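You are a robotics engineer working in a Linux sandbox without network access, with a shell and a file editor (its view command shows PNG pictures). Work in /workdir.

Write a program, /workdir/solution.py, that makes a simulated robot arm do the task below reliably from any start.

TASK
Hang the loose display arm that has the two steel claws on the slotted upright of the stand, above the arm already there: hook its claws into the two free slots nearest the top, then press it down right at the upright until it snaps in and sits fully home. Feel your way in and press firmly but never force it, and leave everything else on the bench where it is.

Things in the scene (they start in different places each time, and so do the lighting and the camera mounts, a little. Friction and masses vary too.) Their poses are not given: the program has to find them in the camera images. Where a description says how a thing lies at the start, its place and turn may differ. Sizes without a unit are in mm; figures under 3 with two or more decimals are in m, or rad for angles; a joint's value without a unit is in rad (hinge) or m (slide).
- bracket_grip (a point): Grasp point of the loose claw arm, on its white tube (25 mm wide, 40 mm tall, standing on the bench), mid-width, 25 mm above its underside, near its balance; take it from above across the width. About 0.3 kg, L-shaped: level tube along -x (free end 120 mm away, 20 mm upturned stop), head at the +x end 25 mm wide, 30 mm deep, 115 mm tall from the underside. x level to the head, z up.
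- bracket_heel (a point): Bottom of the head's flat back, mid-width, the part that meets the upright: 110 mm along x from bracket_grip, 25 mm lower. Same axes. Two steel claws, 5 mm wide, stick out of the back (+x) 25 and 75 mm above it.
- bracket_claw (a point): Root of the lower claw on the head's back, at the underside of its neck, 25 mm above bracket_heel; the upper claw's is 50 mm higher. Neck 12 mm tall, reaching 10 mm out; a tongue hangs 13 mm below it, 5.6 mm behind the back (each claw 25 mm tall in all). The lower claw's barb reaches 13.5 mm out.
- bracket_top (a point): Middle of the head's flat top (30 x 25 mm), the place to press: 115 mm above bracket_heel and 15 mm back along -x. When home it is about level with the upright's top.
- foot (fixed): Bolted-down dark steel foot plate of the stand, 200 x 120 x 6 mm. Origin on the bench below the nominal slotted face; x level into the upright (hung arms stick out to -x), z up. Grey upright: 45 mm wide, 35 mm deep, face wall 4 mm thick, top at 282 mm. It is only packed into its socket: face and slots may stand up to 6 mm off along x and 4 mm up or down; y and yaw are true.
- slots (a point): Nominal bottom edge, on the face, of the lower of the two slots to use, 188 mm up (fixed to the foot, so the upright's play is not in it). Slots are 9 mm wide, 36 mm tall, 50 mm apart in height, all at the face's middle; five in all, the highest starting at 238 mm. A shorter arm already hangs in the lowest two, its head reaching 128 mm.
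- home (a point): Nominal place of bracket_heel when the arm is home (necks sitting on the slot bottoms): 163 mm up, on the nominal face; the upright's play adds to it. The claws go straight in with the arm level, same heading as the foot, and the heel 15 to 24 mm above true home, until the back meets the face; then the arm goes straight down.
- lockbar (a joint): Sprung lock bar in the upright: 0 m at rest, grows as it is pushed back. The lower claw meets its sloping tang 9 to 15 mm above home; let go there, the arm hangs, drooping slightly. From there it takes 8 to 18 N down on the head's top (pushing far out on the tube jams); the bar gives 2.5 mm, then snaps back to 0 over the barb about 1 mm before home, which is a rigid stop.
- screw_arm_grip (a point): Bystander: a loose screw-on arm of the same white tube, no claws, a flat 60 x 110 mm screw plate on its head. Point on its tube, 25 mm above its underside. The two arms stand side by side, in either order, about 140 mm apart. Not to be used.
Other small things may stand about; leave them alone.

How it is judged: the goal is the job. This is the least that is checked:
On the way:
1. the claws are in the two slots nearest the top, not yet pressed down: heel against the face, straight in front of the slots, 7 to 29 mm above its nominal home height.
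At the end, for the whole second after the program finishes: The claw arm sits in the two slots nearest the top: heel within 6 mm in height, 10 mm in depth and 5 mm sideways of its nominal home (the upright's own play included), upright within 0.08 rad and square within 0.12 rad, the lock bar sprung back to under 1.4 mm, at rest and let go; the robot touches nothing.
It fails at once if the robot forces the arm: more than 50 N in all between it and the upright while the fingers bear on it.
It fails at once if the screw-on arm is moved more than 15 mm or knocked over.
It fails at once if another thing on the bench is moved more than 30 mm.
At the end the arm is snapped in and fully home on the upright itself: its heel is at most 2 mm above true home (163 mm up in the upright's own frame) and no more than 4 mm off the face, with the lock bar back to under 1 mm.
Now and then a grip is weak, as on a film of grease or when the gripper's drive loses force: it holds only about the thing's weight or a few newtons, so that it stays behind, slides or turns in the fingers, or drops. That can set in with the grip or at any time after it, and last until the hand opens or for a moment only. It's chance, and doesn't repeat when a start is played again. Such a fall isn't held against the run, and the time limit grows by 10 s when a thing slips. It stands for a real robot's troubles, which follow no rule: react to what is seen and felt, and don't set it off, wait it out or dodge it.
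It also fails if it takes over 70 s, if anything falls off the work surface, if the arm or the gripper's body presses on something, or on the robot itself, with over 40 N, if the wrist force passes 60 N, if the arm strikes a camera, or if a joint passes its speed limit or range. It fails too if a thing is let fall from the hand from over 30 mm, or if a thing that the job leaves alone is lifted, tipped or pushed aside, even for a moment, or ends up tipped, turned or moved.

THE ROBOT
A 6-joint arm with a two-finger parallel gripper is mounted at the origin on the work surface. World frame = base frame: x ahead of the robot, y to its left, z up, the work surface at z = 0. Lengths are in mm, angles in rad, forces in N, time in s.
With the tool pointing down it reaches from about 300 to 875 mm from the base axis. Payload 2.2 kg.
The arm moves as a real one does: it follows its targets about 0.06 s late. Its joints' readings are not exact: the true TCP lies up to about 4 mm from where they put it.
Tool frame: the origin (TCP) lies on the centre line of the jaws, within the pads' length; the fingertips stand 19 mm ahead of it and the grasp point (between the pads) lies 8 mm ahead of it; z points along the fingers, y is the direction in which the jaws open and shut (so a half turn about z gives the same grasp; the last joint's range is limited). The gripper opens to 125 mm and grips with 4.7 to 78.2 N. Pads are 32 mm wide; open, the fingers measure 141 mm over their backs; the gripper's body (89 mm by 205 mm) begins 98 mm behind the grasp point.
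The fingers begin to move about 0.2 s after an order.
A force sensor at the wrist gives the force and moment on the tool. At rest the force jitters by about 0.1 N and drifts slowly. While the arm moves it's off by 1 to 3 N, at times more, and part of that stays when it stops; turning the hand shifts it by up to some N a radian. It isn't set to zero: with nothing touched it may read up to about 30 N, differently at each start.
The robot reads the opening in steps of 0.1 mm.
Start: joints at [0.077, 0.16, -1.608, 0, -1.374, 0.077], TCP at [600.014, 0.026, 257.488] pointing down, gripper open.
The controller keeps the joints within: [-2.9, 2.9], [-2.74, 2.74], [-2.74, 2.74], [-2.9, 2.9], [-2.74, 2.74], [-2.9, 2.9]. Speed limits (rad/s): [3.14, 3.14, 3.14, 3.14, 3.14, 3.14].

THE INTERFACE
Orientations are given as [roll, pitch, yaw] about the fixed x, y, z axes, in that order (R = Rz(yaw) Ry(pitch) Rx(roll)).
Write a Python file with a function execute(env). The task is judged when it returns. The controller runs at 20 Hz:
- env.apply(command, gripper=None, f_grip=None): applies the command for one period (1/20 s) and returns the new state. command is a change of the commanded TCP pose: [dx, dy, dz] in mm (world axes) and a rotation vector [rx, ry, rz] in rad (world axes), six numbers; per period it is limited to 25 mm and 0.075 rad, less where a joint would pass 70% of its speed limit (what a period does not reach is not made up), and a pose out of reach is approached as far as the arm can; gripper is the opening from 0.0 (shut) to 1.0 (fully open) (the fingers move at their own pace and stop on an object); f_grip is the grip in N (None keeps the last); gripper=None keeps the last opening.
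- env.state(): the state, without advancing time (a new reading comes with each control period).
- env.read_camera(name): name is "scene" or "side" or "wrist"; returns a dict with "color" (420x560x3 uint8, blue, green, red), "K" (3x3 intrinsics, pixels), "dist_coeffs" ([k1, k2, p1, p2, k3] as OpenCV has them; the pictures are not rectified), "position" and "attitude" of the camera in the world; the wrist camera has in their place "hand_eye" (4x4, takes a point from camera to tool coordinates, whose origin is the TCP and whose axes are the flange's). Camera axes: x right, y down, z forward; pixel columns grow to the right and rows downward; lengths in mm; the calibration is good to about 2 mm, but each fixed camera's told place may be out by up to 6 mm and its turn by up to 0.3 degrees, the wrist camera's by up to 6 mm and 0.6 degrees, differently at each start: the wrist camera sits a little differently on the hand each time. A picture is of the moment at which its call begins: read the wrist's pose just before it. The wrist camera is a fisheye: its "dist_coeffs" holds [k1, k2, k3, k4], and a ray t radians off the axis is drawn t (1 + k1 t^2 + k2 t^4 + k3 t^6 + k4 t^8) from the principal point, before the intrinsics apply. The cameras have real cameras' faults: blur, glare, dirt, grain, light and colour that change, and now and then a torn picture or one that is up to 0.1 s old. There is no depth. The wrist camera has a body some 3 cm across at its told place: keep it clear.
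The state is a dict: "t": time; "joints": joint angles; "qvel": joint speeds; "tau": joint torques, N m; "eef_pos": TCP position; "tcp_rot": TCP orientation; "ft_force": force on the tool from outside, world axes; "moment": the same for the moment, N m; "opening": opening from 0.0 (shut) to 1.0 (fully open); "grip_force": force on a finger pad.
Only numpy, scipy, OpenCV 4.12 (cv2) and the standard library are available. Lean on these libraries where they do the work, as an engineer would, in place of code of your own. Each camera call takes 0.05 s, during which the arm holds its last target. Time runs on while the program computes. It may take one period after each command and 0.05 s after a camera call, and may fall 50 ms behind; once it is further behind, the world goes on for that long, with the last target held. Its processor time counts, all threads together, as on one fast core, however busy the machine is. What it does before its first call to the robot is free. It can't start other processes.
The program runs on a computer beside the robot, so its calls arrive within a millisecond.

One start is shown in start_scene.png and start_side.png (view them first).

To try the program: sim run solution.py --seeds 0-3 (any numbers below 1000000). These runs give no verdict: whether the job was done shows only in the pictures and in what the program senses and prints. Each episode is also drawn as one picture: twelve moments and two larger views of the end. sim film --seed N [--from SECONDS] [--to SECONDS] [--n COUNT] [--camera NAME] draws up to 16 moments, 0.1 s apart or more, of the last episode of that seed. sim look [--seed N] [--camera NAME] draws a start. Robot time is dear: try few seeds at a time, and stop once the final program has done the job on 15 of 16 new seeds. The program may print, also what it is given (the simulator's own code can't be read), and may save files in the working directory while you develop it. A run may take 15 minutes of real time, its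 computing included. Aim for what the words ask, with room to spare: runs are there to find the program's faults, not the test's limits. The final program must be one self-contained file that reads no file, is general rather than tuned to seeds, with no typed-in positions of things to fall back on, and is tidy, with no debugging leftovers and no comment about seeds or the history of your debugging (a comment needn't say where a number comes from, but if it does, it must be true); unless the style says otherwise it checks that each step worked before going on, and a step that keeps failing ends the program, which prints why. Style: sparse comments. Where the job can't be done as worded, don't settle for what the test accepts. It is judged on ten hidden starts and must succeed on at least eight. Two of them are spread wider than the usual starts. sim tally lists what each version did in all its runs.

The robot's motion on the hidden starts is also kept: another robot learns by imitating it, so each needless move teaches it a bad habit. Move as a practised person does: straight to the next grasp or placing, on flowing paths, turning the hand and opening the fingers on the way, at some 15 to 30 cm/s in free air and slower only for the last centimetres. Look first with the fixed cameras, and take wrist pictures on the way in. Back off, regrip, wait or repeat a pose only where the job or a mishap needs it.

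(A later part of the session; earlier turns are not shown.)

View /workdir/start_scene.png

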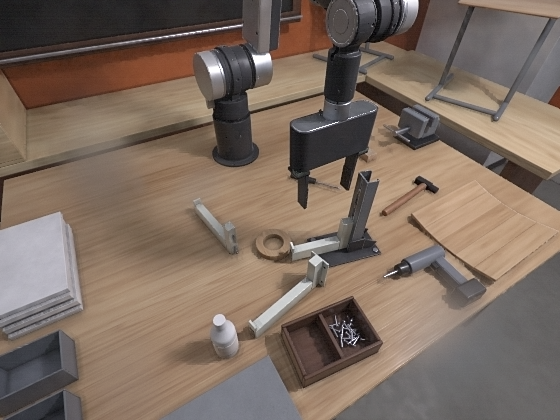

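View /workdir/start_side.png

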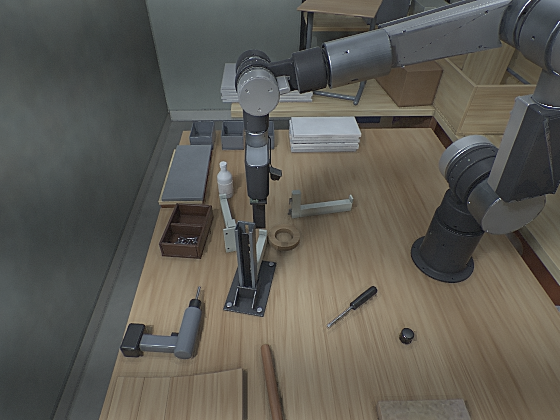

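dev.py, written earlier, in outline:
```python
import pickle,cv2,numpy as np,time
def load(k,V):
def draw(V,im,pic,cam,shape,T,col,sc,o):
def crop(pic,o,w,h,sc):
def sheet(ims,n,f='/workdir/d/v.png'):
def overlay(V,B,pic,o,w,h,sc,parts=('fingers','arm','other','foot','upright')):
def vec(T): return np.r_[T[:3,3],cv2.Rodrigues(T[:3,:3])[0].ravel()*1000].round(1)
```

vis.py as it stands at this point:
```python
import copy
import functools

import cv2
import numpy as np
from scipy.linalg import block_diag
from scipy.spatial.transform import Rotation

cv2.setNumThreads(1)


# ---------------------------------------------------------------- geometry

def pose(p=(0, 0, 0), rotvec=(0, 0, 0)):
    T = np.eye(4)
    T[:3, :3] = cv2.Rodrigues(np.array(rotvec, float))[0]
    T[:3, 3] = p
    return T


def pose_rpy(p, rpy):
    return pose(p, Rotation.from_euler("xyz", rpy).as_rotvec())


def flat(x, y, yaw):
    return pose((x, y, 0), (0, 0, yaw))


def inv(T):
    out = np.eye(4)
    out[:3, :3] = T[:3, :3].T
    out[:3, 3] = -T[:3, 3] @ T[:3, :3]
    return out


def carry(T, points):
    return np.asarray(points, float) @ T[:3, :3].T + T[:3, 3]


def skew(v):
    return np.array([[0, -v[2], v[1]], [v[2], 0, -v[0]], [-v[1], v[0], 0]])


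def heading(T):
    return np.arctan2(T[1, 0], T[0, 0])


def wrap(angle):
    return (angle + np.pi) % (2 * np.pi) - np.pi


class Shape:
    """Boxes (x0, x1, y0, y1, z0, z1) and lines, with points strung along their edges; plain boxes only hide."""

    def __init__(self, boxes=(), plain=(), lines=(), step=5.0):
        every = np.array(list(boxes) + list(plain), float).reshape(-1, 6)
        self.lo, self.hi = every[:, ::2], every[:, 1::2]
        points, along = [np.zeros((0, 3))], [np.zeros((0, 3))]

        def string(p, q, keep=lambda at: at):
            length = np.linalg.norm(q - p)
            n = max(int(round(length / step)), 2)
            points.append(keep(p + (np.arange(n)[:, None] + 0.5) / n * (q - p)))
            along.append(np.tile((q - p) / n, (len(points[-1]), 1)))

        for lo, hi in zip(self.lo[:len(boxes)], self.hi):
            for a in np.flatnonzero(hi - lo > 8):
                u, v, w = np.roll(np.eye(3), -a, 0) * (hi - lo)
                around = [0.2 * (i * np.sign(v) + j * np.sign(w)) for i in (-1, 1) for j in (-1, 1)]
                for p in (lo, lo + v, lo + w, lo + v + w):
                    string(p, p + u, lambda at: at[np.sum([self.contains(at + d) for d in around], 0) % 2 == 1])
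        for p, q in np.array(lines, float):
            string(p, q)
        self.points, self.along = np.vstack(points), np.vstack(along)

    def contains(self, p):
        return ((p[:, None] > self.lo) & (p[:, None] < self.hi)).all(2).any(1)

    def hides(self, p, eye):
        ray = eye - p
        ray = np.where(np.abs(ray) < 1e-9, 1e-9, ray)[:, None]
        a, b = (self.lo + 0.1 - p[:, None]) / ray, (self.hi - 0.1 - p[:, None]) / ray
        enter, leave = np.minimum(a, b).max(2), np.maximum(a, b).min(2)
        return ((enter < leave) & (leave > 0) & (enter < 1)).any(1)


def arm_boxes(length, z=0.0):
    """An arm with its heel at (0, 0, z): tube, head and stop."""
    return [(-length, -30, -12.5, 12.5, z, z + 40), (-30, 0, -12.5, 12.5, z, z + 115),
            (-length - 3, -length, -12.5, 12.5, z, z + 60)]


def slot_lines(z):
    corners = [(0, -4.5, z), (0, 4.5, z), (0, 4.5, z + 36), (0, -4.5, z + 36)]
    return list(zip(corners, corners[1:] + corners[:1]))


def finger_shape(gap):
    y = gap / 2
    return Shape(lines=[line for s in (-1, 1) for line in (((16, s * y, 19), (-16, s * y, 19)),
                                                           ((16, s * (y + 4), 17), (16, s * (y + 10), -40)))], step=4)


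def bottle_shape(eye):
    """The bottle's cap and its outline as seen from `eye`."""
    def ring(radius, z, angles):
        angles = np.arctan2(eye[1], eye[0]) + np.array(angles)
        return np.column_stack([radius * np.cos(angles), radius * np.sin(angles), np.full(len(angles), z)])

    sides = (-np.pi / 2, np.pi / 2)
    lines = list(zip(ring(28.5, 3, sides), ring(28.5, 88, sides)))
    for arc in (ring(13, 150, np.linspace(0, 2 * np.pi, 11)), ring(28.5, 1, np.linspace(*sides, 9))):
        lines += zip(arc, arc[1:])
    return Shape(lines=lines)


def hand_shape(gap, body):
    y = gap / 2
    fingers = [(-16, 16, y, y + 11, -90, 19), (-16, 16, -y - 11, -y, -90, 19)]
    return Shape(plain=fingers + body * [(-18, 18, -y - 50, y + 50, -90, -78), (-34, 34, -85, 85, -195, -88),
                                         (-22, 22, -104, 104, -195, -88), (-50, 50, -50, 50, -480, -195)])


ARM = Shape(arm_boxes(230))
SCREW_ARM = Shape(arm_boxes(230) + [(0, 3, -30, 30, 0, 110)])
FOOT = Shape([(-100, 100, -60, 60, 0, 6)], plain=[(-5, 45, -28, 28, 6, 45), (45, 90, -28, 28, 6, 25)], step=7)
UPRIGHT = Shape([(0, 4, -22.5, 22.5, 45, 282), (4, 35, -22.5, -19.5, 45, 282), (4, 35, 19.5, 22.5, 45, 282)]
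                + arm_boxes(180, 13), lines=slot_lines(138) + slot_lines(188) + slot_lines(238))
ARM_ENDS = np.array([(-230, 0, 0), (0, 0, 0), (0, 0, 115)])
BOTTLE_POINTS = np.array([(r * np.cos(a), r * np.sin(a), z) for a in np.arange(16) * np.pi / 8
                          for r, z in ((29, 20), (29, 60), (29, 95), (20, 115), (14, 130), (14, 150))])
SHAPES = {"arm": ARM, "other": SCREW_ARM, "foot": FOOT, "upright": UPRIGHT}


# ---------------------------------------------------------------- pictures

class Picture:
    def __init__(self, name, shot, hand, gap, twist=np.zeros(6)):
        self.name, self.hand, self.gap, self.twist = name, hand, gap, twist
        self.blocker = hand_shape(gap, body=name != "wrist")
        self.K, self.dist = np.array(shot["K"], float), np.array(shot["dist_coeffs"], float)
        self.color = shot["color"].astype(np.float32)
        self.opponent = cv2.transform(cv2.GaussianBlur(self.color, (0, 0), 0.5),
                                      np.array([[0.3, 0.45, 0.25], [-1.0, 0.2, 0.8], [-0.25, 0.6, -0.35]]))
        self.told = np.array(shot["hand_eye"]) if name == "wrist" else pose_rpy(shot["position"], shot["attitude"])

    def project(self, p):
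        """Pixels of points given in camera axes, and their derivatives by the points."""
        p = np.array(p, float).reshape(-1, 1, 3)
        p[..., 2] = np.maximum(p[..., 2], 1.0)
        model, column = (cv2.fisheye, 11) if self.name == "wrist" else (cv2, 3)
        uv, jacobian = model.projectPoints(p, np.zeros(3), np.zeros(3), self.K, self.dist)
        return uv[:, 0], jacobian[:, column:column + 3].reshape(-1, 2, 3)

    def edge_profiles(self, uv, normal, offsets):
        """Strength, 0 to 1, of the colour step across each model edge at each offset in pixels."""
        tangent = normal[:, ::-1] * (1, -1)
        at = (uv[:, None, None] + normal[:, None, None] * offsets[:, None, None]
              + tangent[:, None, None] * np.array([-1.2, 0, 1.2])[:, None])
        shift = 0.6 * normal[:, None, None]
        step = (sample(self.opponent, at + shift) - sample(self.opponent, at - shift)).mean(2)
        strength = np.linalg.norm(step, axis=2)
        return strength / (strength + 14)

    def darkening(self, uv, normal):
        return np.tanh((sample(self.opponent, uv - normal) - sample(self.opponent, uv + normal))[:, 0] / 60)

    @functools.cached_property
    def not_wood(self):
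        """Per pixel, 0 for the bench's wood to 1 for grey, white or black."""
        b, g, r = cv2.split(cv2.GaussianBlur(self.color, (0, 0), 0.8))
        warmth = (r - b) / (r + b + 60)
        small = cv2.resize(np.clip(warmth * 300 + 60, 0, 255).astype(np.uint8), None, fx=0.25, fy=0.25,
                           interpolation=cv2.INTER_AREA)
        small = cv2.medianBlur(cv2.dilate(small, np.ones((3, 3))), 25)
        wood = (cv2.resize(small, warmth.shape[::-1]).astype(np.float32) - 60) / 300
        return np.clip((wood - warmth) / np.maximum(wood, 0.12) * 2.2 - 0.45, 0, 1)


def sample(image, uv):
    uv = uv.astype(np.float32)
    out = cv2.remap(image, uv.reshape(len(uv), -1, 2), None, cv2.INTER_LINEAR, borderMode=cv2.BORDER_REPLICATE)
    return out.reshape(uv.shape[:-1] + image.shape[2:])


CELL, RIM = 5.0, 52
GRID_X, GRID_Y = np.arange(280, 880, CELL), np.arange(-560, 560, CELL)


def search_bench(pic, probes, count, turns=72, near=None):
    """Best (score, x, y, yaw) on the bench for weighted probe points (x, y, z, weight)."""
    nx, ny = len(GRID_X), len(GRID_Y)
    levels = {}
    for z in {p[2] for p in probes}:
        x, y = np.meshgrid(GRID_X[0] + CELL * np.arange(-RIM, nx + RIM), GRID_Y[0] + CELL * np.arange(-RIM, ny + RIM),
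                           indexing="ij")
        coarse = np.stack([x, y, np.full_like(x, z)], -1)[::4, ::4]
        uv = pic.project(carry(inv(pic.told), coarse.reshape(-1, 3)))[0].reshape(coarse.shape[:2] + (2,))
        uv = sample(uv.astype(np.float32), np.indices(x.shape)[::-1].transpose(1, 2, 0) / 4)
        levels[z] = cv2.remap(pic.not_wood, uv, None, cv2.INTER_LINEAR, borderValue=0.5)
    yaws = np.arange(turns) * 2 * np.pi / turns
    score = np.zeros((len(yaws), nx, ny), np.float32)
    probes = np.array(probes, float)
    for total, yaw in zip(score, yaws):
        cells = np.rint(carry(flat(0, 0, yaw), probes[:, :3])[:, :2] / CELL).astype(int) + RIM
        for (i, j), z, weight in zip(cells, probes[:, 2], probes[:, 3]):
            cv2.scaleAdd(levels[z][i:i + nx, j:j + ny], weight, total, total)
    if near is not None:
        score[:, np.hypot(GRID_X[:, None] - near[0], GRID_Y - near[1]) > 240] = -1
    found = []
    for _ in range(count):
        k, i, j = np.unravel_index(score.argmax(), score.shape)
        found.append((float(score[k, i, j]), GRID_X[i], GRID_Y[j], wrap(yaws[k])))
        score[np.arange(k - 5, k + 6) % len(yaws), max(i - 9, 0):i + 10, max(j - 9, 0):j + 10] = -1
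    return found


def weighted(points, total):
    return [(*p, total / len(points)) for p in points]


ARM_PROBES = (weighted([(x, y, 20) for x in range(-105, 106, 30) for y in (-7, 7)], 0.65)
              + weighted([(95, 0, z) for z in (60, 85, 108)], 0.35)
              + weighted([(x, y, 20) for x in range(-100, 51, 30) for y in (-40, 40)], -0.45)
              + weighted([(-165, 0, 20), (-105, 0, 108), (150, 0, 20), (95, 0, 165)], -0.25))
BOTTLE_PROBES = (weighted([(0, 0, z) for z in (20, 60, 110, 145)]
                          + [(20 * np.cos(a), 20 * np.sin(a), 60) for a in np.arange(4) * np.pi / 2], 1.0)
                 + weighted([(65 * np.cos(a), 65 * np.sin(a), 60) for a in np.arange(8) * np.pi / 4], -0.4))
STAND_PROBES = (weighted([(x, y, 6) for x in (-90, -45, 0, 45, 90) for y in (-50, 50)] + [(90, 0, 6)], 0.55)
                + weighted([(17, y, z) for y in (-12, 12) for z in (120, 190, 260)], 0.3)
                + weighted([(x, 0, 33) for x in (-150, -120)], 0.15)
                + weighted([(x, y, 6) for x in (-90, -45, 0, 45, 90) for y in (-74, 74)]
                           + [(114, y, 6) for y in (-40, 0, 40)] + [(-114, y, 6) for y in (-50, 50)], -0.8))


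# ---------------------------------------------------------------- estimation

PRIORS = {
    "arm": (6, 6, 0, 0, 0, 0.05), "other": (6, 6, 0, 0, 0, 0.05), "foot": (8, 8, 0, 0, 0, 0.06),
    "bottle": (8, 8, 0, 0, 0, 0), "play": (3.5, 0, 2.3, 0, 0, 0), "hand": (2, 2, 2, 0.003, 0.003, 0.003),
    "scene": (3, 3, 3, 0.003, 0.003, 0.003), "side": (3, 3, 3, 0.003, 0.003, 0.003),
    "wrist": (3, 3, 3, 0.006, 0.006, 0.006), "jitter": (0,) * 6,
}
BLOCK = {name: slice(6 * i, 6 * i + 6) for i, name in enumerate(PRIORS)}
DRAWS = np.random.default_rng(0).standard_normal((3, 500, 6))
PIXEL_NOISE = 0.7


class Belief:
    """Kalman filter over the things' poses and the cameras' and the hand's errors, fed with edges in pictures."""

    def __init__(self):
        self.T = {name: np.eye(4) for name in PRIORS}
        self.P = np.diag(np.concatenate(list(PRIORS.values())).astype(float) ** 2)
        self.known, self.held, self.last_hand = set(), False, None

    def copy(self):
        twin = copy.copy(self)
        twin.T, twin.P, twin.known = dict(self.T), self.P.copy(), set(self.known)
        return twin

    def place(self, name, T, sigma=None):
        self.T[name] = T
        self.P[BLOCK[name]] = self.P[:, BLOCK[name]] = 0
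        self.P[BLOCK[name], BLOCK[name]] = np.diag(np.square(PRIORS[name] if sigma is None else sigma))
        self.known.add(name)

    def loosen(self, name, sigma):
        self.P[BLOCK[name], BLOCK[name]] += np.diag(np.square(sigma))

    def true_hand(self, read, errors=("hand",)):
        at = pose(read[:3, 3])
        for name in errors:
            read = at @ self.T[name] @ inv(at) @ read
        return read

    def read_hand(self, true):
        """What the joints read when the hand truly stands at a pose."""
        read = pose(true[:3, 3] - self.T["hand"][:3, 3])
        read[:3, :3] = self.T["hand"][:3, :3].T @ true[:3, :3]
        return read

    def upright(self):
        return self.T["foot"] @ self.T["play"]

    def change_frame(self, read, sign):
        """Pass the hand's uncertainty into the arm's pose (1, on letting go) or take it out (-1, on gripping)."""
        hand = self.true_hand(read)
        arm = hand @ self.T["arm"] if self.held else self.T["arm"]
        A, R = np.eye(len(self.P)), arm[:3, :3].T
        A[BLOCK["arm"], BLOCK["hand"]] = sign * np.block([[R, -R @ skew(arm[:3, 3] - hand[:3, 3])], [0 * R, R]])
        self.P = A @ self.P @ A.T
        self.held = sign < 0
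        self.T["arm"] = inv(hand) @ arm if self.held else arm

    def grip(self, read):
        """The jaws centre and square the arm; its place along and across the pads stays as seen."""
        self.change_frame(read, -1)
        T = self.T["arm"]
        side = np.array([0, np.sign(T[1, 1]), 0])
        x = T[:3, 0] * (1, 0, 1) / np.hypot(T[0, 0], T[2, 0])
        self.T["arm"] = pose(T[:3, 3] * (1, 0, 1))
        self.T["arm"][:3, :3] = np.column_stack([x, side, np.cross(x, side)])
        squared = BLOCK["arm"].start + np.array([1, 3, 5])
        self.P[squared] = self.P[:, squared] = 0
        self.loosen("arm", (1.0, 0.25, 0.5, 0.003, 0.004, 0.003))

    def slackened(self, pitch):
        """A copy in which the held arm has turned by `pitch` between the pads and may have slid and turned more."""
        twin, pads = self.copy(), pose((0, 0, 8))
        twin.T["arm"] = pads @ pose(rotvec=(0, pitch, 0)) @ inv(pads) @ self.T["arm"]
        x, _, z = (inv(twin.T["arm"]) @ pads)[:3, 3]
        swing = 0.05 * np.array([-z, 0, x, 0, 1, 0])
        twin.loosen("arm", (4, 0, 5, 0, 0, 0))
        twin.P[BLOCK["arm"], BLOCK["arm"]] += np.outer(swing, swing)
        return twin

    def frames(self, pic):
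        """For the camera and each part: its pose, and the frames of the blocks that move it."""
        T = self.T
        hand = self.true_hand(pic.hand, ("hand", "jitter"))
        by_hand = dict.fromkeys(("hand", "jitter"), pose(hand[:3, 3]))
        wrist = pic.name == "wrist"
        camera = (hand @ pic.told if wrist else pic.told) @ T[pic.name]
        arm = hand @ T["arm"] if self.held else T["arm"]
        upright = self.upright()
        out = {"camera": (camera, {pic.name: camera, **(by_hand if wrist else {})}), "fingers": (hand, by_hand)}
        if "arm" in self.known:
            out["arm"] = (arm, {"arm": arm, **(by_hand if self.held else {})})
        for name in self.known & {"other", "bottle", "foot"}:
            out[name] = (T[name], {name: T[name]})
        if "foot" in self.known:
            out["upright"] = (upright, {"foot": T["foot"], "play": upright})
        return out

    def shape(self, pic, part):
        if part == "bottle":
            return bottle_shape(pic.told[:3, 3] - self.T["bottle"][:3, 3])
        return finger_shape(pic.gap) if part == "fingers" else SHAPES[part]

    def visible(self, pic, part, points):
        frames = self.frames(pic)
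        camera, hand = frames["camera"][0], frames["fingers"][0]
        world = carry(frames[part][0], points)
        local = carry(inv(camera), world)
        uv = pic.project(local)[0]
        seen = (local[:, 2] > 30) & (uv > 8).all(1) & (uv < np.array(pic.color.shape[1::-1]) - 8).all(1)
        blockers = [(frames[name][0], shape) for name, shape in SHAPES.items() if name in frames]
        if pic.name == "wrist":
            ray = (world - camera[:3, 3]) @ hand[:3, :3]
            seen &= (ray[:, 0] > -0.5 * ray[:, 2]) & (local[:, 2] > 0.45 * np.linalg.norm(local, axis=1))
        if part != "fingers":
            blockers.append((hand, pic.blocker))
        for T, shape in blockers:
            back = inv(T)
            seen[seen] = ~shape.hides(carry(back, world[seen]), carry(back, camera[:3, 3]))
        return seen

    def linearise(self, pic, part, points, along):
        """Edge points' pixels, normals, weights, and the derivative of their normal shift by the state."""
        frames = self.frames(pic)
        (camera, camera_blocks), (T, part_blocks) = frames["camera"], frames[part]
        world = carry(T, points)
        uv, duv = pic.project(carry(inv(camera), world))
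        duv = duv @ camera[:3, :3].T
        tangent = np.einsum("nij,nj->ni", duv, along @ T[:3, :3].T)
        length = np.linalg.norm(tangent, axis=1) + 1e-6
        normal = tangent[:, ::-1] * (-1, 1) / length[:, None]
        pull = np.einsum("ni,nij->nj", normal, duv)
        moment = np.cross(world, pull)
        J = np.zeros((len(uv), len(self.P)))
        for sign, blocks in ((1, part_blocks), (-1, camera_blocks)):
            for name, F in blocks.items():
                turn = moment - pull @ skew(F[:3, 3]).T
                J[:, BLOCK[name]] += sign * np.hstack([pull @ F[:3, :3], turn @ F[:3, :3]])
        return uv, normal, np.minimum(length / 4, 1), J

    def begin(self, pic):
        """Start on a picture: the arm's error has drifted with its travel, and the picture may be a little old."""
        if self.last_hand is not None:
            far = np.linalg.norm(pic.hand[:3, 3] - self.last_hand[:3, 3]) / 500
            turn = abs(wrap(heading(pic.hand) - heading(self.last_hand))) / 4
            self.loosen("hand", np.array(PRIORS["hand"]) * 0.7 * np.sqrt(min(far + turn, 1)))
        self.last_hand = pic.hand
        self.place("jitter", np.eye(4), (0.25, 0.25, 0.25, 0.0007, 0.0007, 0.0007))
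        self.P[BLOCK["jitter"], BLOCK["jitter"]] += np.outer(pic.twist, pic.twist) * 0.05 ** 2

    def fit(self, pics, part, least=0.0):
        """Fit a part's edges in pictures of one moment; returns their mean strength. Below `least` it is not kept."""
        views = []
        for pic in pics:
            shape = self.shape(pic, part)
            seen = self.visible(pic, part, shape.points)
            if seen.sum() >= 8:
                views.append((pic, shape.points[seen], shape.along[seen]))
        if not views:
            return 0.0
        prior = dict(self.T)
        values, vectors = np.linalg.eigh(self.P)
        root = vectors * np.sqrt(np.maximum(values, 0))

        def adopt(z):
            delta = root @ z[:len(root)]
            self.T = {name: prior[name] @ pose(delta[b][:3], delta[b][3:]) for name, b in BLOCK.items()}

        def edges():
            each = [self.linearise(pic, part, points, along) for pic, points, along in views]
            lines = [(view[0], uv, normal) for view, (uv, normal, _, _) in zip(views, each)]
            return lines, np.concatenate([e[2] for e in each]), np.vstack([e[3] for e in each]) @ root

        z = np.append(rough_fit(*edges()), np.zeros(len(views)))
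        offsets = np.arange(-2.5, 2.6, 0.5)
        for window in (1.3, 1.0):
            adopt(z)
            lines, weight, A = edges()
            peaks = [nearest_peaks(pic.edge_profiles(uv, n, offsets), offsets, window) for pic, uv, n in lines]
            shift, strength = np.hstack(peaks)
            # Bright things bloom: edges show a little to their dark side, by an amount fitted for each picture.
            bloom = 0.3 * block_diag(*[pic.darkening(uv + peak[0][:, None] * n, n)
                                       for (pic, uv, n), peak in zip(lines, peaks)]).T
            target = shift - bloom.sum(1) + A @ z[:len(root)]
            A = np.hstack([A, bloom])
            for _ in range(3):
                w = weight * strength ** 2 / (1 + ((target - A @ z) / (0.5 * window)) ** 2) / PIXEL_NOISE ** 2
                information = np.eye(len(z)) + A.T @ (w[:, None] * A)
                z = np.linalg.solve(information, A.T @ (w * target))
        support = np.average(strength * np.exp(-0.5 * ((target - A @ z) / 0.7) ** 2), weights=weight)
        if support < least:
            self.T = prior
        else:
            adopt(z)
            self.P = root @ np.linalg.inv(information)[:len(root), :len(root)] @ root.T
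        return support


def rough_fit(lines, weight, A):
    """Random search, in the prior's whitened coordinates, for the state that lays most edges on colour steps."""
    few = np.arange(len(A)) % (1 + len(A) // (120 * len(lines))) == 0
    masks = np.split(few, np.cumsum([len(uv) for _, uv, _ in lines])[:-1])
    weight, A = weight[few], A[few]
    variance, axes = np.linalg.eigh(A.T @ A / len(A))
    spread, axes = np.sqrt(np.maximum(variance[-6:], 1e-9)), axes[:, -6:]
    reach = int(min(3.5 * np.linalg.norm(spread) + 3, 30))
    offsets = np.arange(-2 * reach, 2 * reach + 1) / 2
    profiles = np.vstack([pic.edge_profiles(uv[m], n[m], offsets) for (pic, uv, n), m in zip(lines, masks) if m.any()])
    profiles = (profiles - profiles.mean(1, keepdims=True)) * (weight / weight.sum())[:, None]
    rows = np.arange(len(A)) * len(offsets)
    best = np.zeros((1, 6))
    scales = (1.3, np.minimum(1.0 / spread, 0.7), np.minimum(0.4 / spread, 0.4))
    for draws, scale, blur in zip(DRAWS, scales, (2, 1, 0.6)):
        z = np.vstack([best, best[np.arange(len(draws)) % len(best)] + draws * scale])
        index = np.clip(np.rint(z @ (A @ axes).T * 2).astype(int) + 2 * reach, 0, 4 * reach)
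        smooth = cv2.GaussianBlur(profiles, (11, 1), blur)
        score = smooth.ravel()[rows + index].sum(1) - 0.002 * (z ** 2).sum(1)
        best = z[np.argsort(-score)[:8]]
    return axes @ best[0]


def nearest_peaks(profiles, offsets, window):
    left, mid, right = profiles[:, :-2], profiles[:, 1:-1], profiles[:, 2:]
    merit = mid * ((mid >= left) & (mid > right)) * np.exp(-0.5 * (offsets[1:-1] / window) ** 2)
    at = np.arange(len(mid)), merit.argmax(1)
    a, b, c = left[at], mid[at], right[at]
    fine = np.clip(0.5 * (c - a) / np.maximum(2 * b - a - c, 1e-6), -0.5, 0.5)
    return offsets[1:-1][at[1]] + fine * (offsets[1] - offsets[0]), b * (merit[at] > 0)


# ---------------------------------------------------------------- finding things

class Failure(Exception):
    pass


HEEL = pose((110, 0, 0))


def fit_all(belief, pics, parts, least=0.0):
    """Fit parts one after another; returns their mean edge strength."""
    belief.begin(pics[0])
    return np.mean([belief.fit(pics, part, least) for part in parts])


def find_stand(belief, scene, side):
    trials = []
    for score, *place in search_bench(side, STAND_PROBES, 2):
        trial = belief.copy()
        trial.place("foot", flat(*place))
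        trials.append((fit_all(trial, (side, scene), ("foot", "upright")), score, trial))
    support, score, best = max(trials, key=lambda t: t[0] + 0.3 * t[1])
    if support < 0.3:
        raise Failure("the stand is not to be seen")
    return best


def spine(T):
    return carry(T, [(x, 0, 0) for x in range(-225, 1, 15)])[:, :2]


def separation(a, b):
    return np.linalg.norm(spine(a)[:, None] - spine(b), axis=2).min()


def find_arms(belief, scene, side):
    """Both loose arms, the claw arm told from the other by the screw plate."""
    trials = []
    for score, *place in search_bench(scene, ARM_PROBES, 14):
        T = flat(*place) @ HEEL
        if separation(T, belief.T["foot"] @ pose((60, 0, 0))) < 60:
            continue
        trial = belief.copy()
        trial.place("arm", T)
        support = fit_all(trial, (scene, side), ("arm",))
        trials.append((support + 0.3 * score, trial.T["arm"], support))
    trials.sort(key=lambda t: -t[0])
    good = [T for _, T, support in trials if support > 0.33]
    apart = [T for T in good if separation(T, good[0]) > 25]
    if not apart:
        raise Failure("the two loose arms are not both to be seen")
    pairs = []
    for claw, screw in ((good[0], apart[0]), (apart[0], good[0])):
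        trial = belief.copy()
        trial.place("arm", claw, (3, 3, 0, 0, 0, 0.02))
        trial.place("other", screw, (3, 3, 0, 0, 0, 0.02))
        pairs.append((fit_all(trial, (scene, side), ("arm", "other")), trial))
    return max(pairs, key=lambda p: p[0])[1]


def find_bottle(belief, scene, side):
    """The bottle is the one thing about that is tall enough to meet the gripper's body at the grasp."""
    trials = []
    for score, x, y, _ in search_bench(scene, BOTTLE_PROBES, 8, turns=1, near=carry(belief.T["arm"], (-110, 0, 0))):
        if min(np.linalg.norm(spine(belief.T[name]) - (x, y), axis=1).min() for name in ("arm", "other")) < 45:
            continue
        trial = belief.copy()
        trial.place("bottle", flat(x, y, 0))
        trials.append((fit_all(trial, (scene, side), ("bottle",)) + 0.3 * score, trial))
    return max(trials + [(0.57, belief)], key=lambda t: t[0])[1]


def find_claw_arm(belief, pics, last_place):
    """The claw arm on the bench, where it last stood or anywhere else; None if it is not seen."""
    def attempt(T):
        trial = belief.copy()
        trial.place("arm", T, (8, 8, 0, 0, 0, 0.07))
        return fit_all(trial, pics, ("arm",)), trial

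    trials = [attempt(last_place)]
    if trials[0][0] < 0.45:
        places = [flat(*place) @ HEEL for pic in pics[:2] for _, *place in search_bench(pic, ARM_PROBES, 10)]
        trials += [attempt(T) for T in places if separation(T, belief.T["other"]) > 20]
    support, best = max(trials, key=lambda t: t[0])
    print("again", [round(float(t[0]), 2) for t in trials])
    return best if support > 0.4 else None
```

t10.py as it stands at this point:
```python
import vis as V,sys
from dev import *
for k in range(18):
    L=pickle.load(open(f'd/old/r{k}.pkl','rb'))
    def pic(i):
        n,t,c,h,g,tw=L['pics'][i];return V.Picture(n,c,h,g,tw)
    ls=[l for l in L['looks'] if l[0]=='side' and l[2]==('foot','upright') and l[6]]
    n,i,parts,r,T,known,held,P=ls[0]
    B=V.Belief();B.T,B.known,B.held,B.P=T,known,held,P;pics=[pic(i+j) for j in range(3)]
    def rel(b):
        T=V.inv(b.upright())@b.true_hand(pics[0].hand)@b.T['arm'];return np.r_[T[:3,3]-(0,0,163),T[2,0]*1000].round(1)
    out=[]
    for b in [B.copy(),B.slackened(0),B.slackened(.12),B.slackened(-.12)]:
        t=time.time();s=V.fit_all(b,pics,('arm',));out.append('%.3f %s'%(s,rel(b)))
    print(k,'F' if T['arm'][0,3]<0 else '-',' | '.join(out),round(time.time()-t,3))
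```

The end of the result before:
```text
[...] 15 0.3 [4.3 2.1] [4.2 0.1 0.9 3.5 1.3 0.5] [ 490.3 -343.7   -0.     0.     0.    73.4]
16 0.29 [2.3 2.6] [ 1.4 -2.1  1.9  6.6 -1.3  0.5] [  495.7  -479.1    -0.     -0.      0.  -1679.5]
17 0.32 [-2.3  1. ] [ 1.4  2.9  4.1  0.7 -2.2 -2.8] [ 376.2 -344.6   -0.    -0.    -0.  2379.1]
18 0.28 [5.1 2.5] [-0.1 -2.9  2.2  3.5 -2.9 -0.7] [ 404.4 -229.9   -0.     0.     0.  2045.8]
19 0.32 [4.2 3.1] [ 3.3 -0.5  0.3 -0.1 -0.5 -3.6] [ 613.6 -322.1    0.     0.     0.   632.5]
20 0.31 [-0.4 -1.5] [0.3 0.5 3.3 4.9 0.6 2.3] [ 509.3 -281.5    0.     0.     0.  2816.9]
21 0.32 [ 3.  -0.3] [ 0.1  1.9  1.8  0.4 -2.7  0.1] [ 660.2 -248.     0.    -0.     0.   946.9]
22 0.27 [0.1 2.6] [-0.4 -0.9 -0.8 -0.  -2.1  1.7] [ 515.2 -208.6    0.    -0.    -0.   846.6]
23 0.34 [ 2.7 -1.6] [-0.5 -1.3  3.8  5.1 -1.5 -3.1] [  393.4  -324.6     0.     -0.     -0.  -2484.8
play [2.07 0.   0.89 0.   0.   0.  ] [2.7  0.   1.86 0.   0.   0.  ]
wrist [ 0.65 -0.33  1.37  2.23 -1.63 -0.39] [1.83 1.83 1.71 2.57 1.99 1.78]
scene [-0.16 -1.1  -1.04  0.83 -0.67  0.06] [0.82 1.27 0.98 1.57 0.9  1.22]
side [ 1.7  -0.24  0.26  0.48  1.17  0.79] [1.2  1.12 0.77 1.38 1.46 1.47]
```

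```bash
cd /workdir; cat > t11.py <<'E'
import vis as V,sys
from dev import *
ims=[]
for k in (6,12,14):
    L=pickle.load(open(f'd/old/r{k}.pkl','rb'))
    def pic(i):
        n,t,c,h,g,tw=L['pics'][i];return V.Picture(n,c,h,g,tw)
    n,i,parts,r,T,known,held,P=[l for l in L['looks'] if l[0]=='side' and l[2]==('foot','upright') and l[6]][0]
    B=V.Belief();B.T,B.known,B.held,B.P=T,known,held,P;pics=[pic(i+j) for j in range(3)]
    V.fit_all(B,pics,('arm',))
    ims+=[around(V,B,pics[1],'arm',(-100,0,40),100,80,8),around(V,B,pics[0],'arm',(0,0,100),50,80,8)]
    F=B.frames(pics[1]);p=pic(i+4);u=p.project(V.carry(V.inv(F['camera'][0])@F['arm'][0],[(-100,0,40)]))[0][0]
    ims[-2:]=[np.hstack(ims[-2:]+[crop(p,u-(50,40),100,80,8)])]
sheet(ims,1)
E
python3 t11.py; sim film --seed 6 --from 8.6 --to 10.1 --n 16 --camera side
```

View /workdir/d/v.png

View /workdir/pics/part_0_6.png

```text
picture: /workdir/pics/part_2_6.png
```

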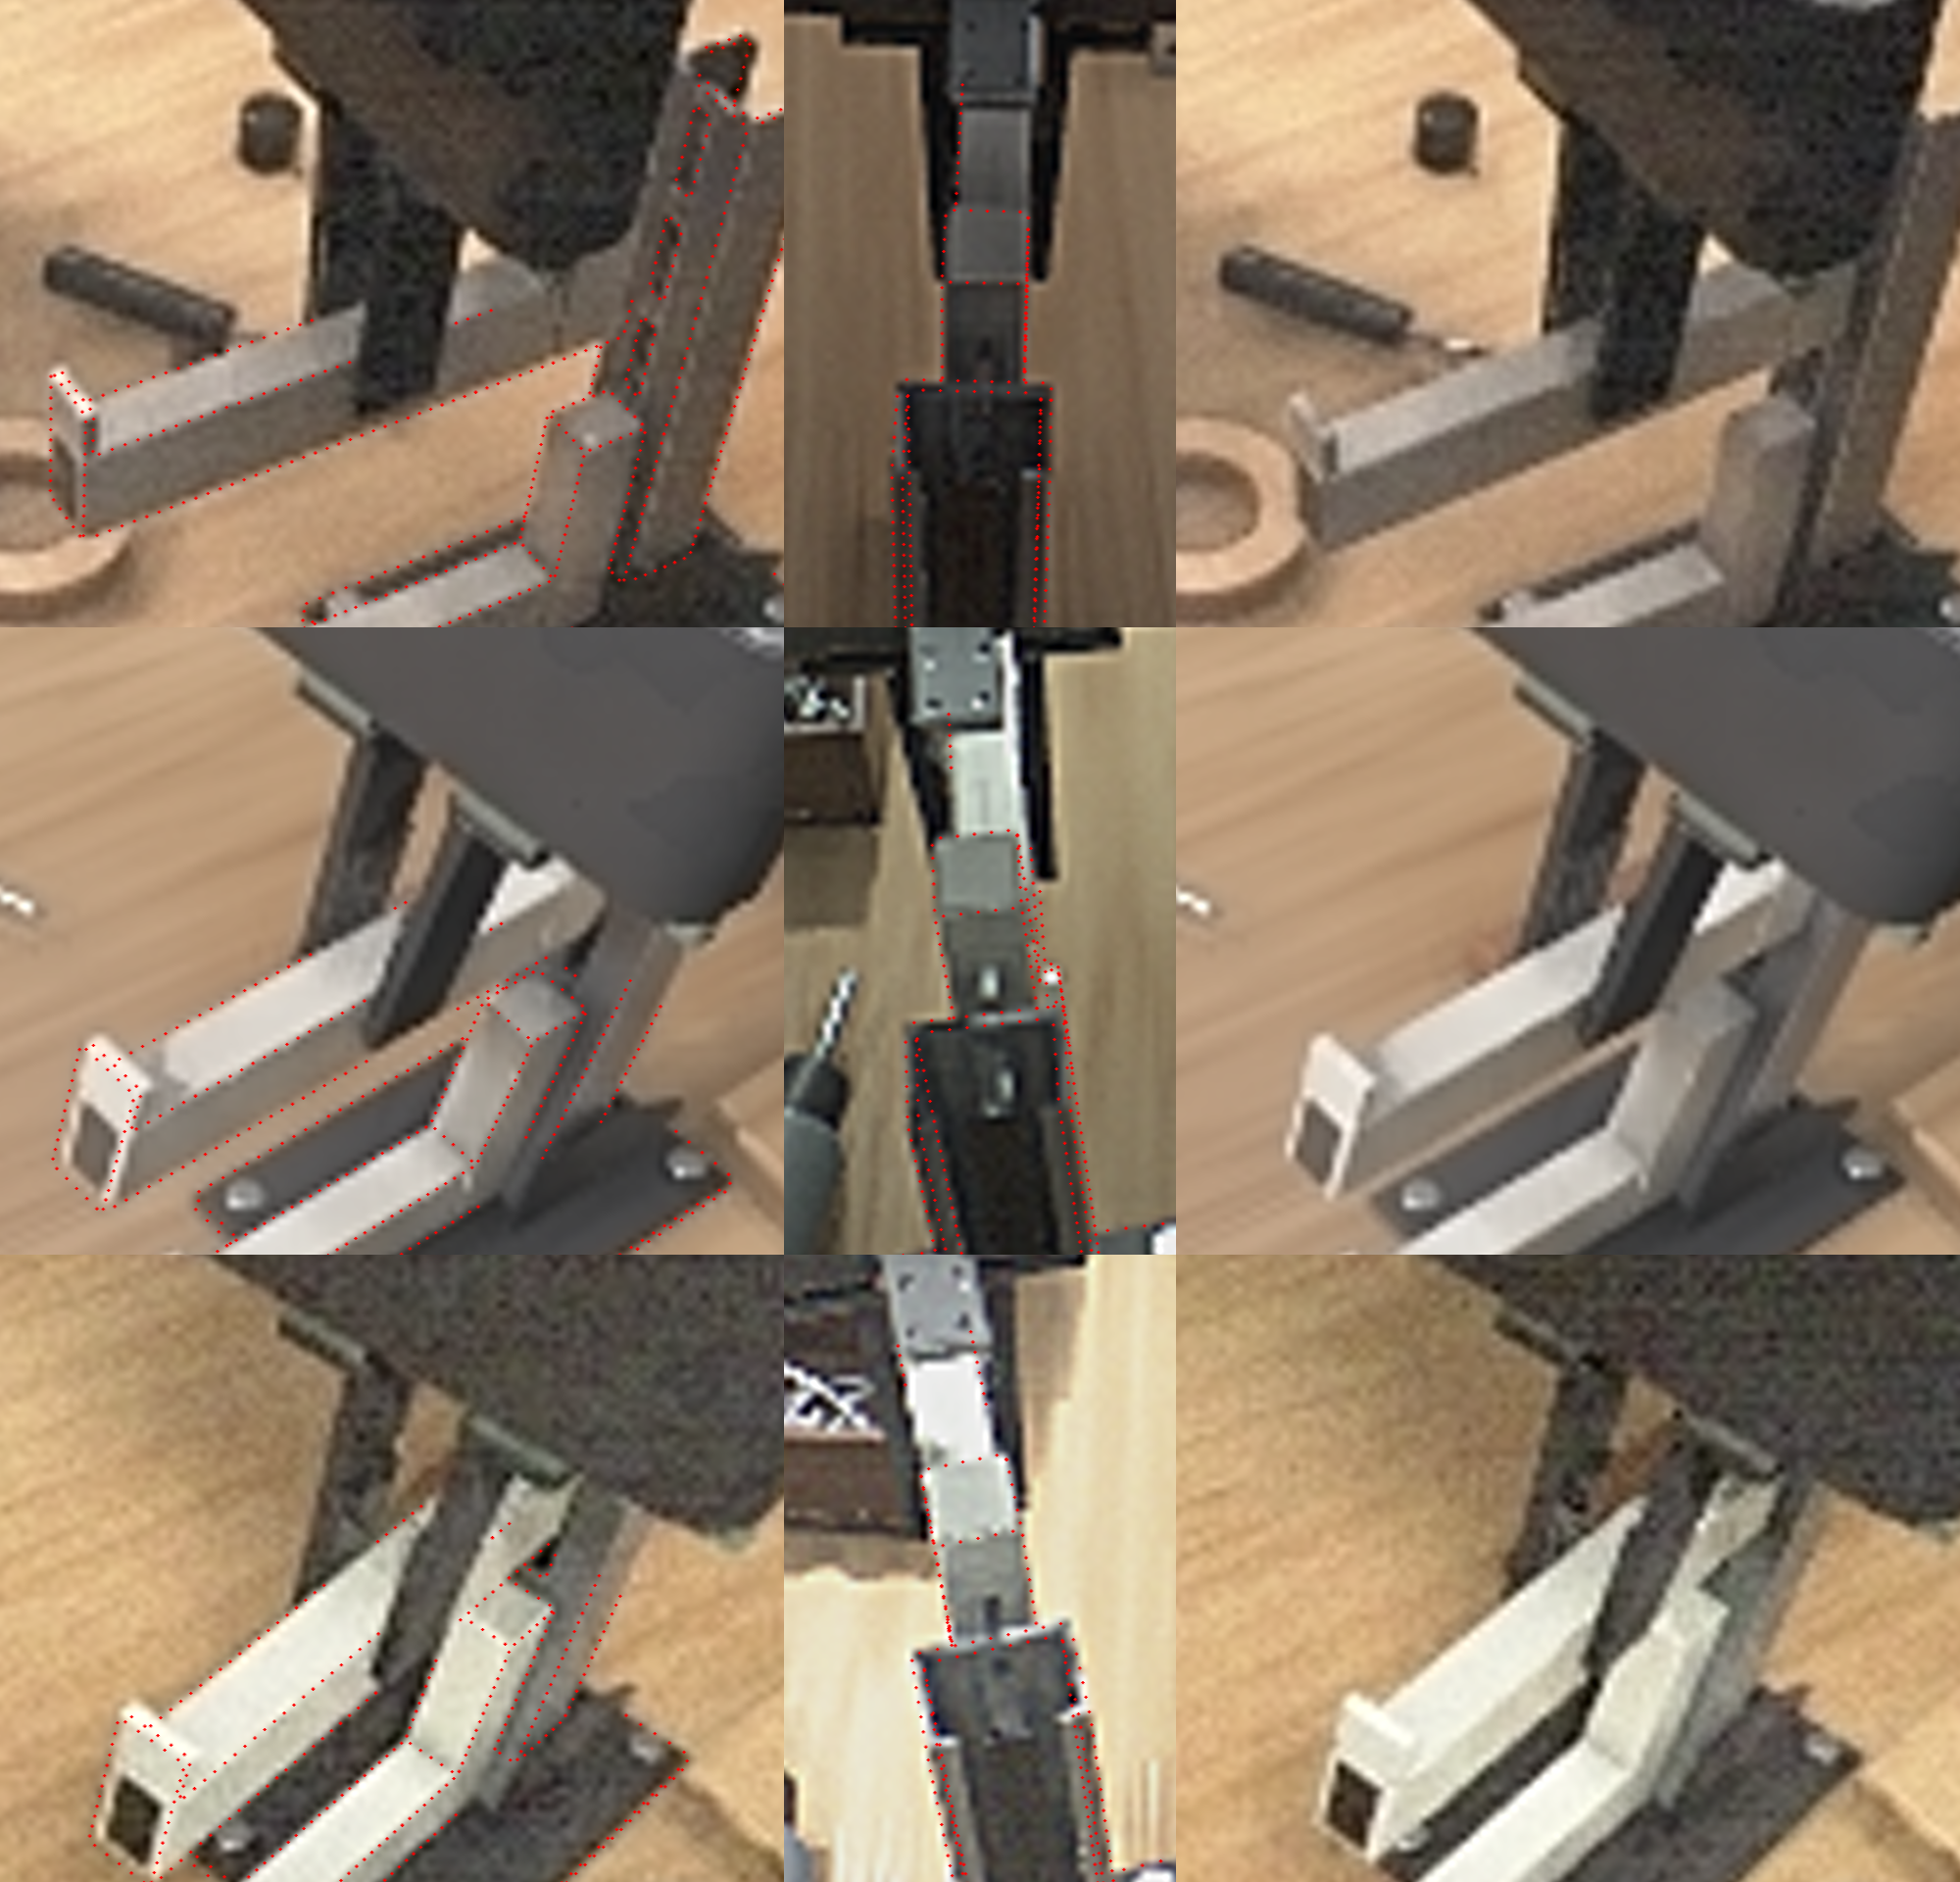

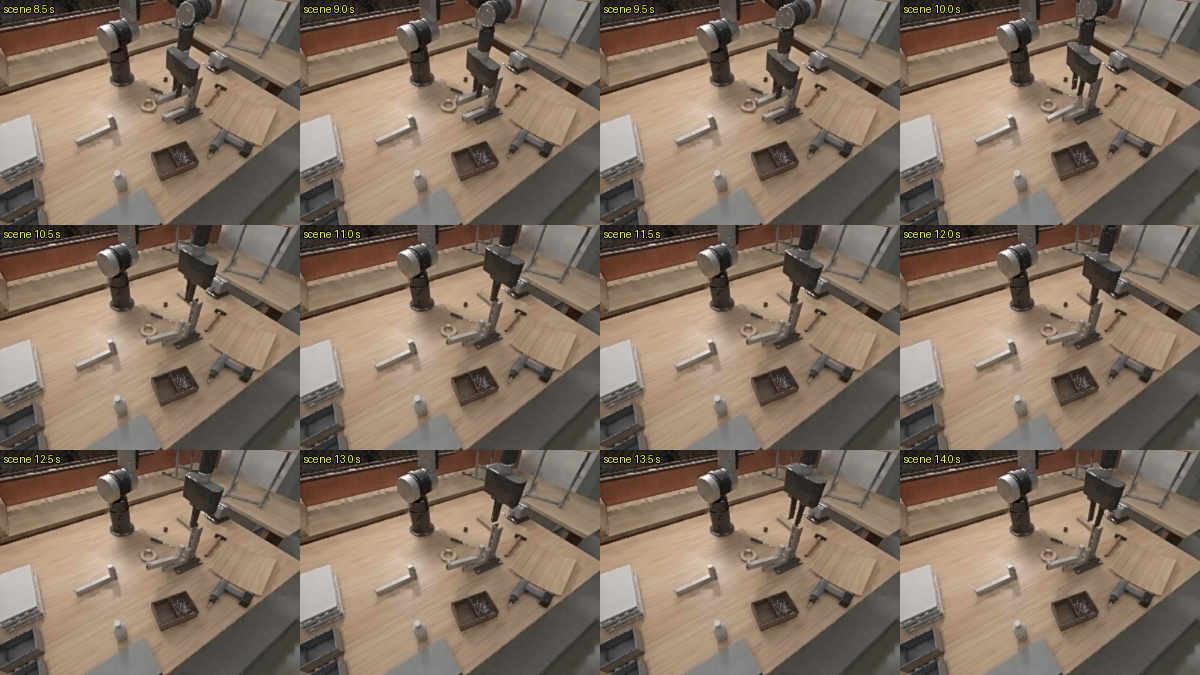

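```bash
cd /workdir; python3 - <<'E'
s=open('vis.py').read()
def rep(a,b,new):
    global s
    i=s.index(a);j=s.index(b,i);s=s[:i]+new+s[j:]
rep("    def slackened","    def frames",'''    def slackened(self, pitch=0.0, slide=0.0, slack=1.0):
        """A copy in which the held arm has turned and slid lengthwise between the pads, and may have done so more."""
        twin, pads = self.copy(), pose((0, 0, 8))
        twin.T["arm"] = pads @ pose((slide, 0, 0), (0, pitch, 0)) @ inv(pads) @ self.T["arm"]
        x, _, z = (inv(twin.T["arm"]) @ pads)[:3, 3]
        swing = 0.035 * np.array([-z, 0, x, 0, 1, 0])
        twin.loosen("arm", (slack, 0, 4, 0, 0, 0))
        twin.P[BLOCK["arm"], BLOCK["arm"]] += np.outer(swing, swing)
        return twin

''')
open('vis.py','w').write(s)
s=open('t10.py').read()
s=s.replace("B.slackened(.12),B.slackened(-.12)","B.slackened(.06),B.slackened(-.06)")
s+='''    n,i,parts,r,T,known,held,P=[l for l in L['looks'] if l[0]=='wrist' and l[2]==('foot','upright') and l[6]][0]
    B=V.Belief();B.T,B.known,B.held,B.P=T,known,held,P;out=[]
    for j in [j for j in range(i+1) if L['pics'][j][0]=='wrist' and L['pics'][j][4]<26][-2:]:
        p=pic(j);f=B.copy();s=V.fit_all(f,[p],('arm',));best=max([(V.fit_all(b,[p],('arm',)),b) for b in (B.slackened(a) for a in (0,.09,-.09))],key=lambda t:t[0])
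        def px(b):
            F=b.frames(p);return p.project(V.carry(V.inv(F['camera'][0])@F['arm'][0],[(-15,0,115) if T['arm'][0,3]>0 else (-231,0,60)]))[0][0]
        out.append('%.2f %+.2f %.1f'%(s,best[0]-s,np.linalg.norm(px(B)-px(best[1]))))
    print('          glance',out)
'''
open('t10.py','w').write(s)
E
python3 t10.py
```

```text
0 F 0.435 [-22.5   0.7  19.4   2.2] | 0.443 [-21.5   0.6  20.3   7.1] | 0.441 [-21.6   0.6  20.1   4.4] | 0.438 [-21.1   0.5  20.5  10.4] 0.013
          glance ['0.41 +0.01 0.5', '0.13 +0.01 0.6']
1 - 0.550 [-22.7  -0.5  19.8   3.9] | 0.552 [-22.6  -0.5  19.8   4.5] | 0.540 [-22.9  -0.6  20.5   8.4] | 0.548 [-22.8  -0.5  19.5   2.2] 0.015
          glance ['0.42 +0.01 1.1', '0.44 +0.10 1.4']
2 - 0.584 [-21.7   0.4  20.1  -1.1] | 0.586 [-21.8   0.4  21.    0.9] | 0.581 [-21.4   0.4  21.5   6.1] | 0.586 [-22.    0.4  20.7  -1.4] 0.016
          glance ['0.68 +0.01 0.2', '0.63 +0.03 0.3']
3 F 0.516 [-21.4   0.7  20.2   3.6] | 0.532 [-20.3   0.7  21.1  15.6] | 0.525 [-20.8   0.7  20.5   8.9] | 0.532 [-19.7   0.5  24.8  37.2] 0.015
          glance ['0.65 -0.01 2.7', '0.44 +0.02 1.3']
4 - 0.582 [-21.    0.8  19.6   0.5] | 0.585 [-20.6   0.8  20.3   4.3] | 0.582 [-20.1   0.7  20.9   8. ] | 0.582 [-20.8   0.8  20.1   1.7] 0.016
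          glance ['0.59 +0.07 1.2', '0.62 +0.02 1.4']
5 - 0.611 [-21.6   1.9  20.9  -3.8] | 0.611 [-21.9   1.9  21.4  -7.1] | 0.605 [-21.4   1.9  22.9   4.1] | 0.608 [-22.2   1.9  21.1 -10.1] 0.017
          glance ['0.68 +0.01 0.5', '0.66 +0.03 1.0']
6 F 0.535 [-22.7   1.8  21.6   2. ] | 0.551 [-21.7   1.8  23.    9.4] | 0.520 [-24.5   1.7  21.7  -5.9] | 0.545 [-21.2   1.7  23.6  16.5] 0.016
          glance ['0.51 +0.04 2.1', '0.39 +0.02 2.0']
7 F 0.459 [-23.9   2.7  21.7   4.5] | 0.471 [-23.8   2.5  22.5   1.7] | 0.484 [-24.8   2.7  21.7  -3.5] | 0.476 [-23.3   2.9  22.7  10. ] 0.014
          glance ['0.61 +0.02 2.6', '0.45 +0.07 2.8']
8 - 0.585 [-22.9   0.5  20.1  -1.4] | 0.587 [-22.8   0.5  20.8   0.9] | 0.584 [-22.5   0.4  21.3   5. ] | 0.586 [-23.1   0.5  20.4  -3.3] 0.014
          glance ['0.53 +0.05 1.2', '0.59 +0.04 1.3']
9 - 0.554 [-23.8  -0.4  18.8  -1.2] | 0.583 [-25.4  -0.3  11.6 -47.7] | 0.574 [-24.8  -0.3  13.1 -30.6] | 0.599 [-26.3  -0.3  10.  -56.9] 0.013
          glance ['0.51 +0.16 2.3', '0.52 +0.16 2.3']
10 F 0.550 [-22.5   1.9  20.8   4.8] | 0.556 [-22.    1.8  21.6  10.6] | 0.560 [-22.3   1.9  21.3   5.6] | 0.561 [-21.    2.1  21.9  18.8] 0.015
          glance ['0.59 +0.02 1.0', '0.47 +0.00 0.9']
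11 F 0.536 [-24.7   1.4  21.    7.3] | 0.546 [-24.1   1.3  22.2  16.2] | 0.544 [-24.3   1.2  21.9  12.8] | 0.550 [-24.4   1.4  22.3  18.7] 0.013
          glance ['0.53 +0.02 0.4', '0.54 +0.02 1.7']
12 F 0.536 [-24.3   0.8  20.2   1.7] | 0.538 [-23.4   0.6  21.5   1.7] | 0.531 [-23.8   0.5  21.1  -7.1] | 0.576 [-19.2   1.1  23.1  33.5] 0.014
          glance ['0.61 +0.01 1.6', '0.57 +0.01 1.3']
13 - 0.559 [-22.3   0.4  19.9  -2.7] | 0.567 [-22.9   0.4  19.2  -9.2] | 0.573 [-23.    0.5  18.6  -8.6] | 0.567 [-23.2   0.4  18.9 -12.4] 0.014
          glance ['0.58 +0.07 0.7', '0.65 +0.05 0.4']
14 F 0.602 [-23.8   1.5  19.6   0.9] | 0.603 [-23.8   1.5  19.8  -1.4] | 0.600 [-25.1   1.6  18.6  -6.3] | 0.597 [-22.9   1.5  20.3   8. ] 0.011
          glance ['0.66 +0.01 1.5', '0.56 +0.01 1.4']
15 - 0.547 [-22.3   1.   19.7   1.4] | 0.547 [-22.5   1.   19.5  -0.1] | 0.548 [-22.4   1.1  18.6  -1.6] | 0.542 [-22.7   1.   19.3  -2.9] 0.014
          glance ['0.64 +0.07 0.1', '0.57 +0.05 1.0']
16 - 0.536 [-21.2   1.3  18.2   2.4] | 0.538 [-21.    1.3  17.4   3.8] | 0.526 [-20.5   1.3  18.2  10.6] | 0.534 [-21.4   1.3  16.5  -2.3] 0.014
          glance ['0.54 +0.15 1.2', '0.51 +0.07 1.9']
17 F 0.580 [-22.2   0.   20.5   2.5] | 0.585 [-21.4   0.   21.3   8.4] | 0.584 [-21.7  -0.1  21.1   4.5] | 0.595 [-19.8   0.2  22.   17.8] 0.013
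          glance ['0.52 +0.06 1.3', '0.50 +0.07 3.4']
```

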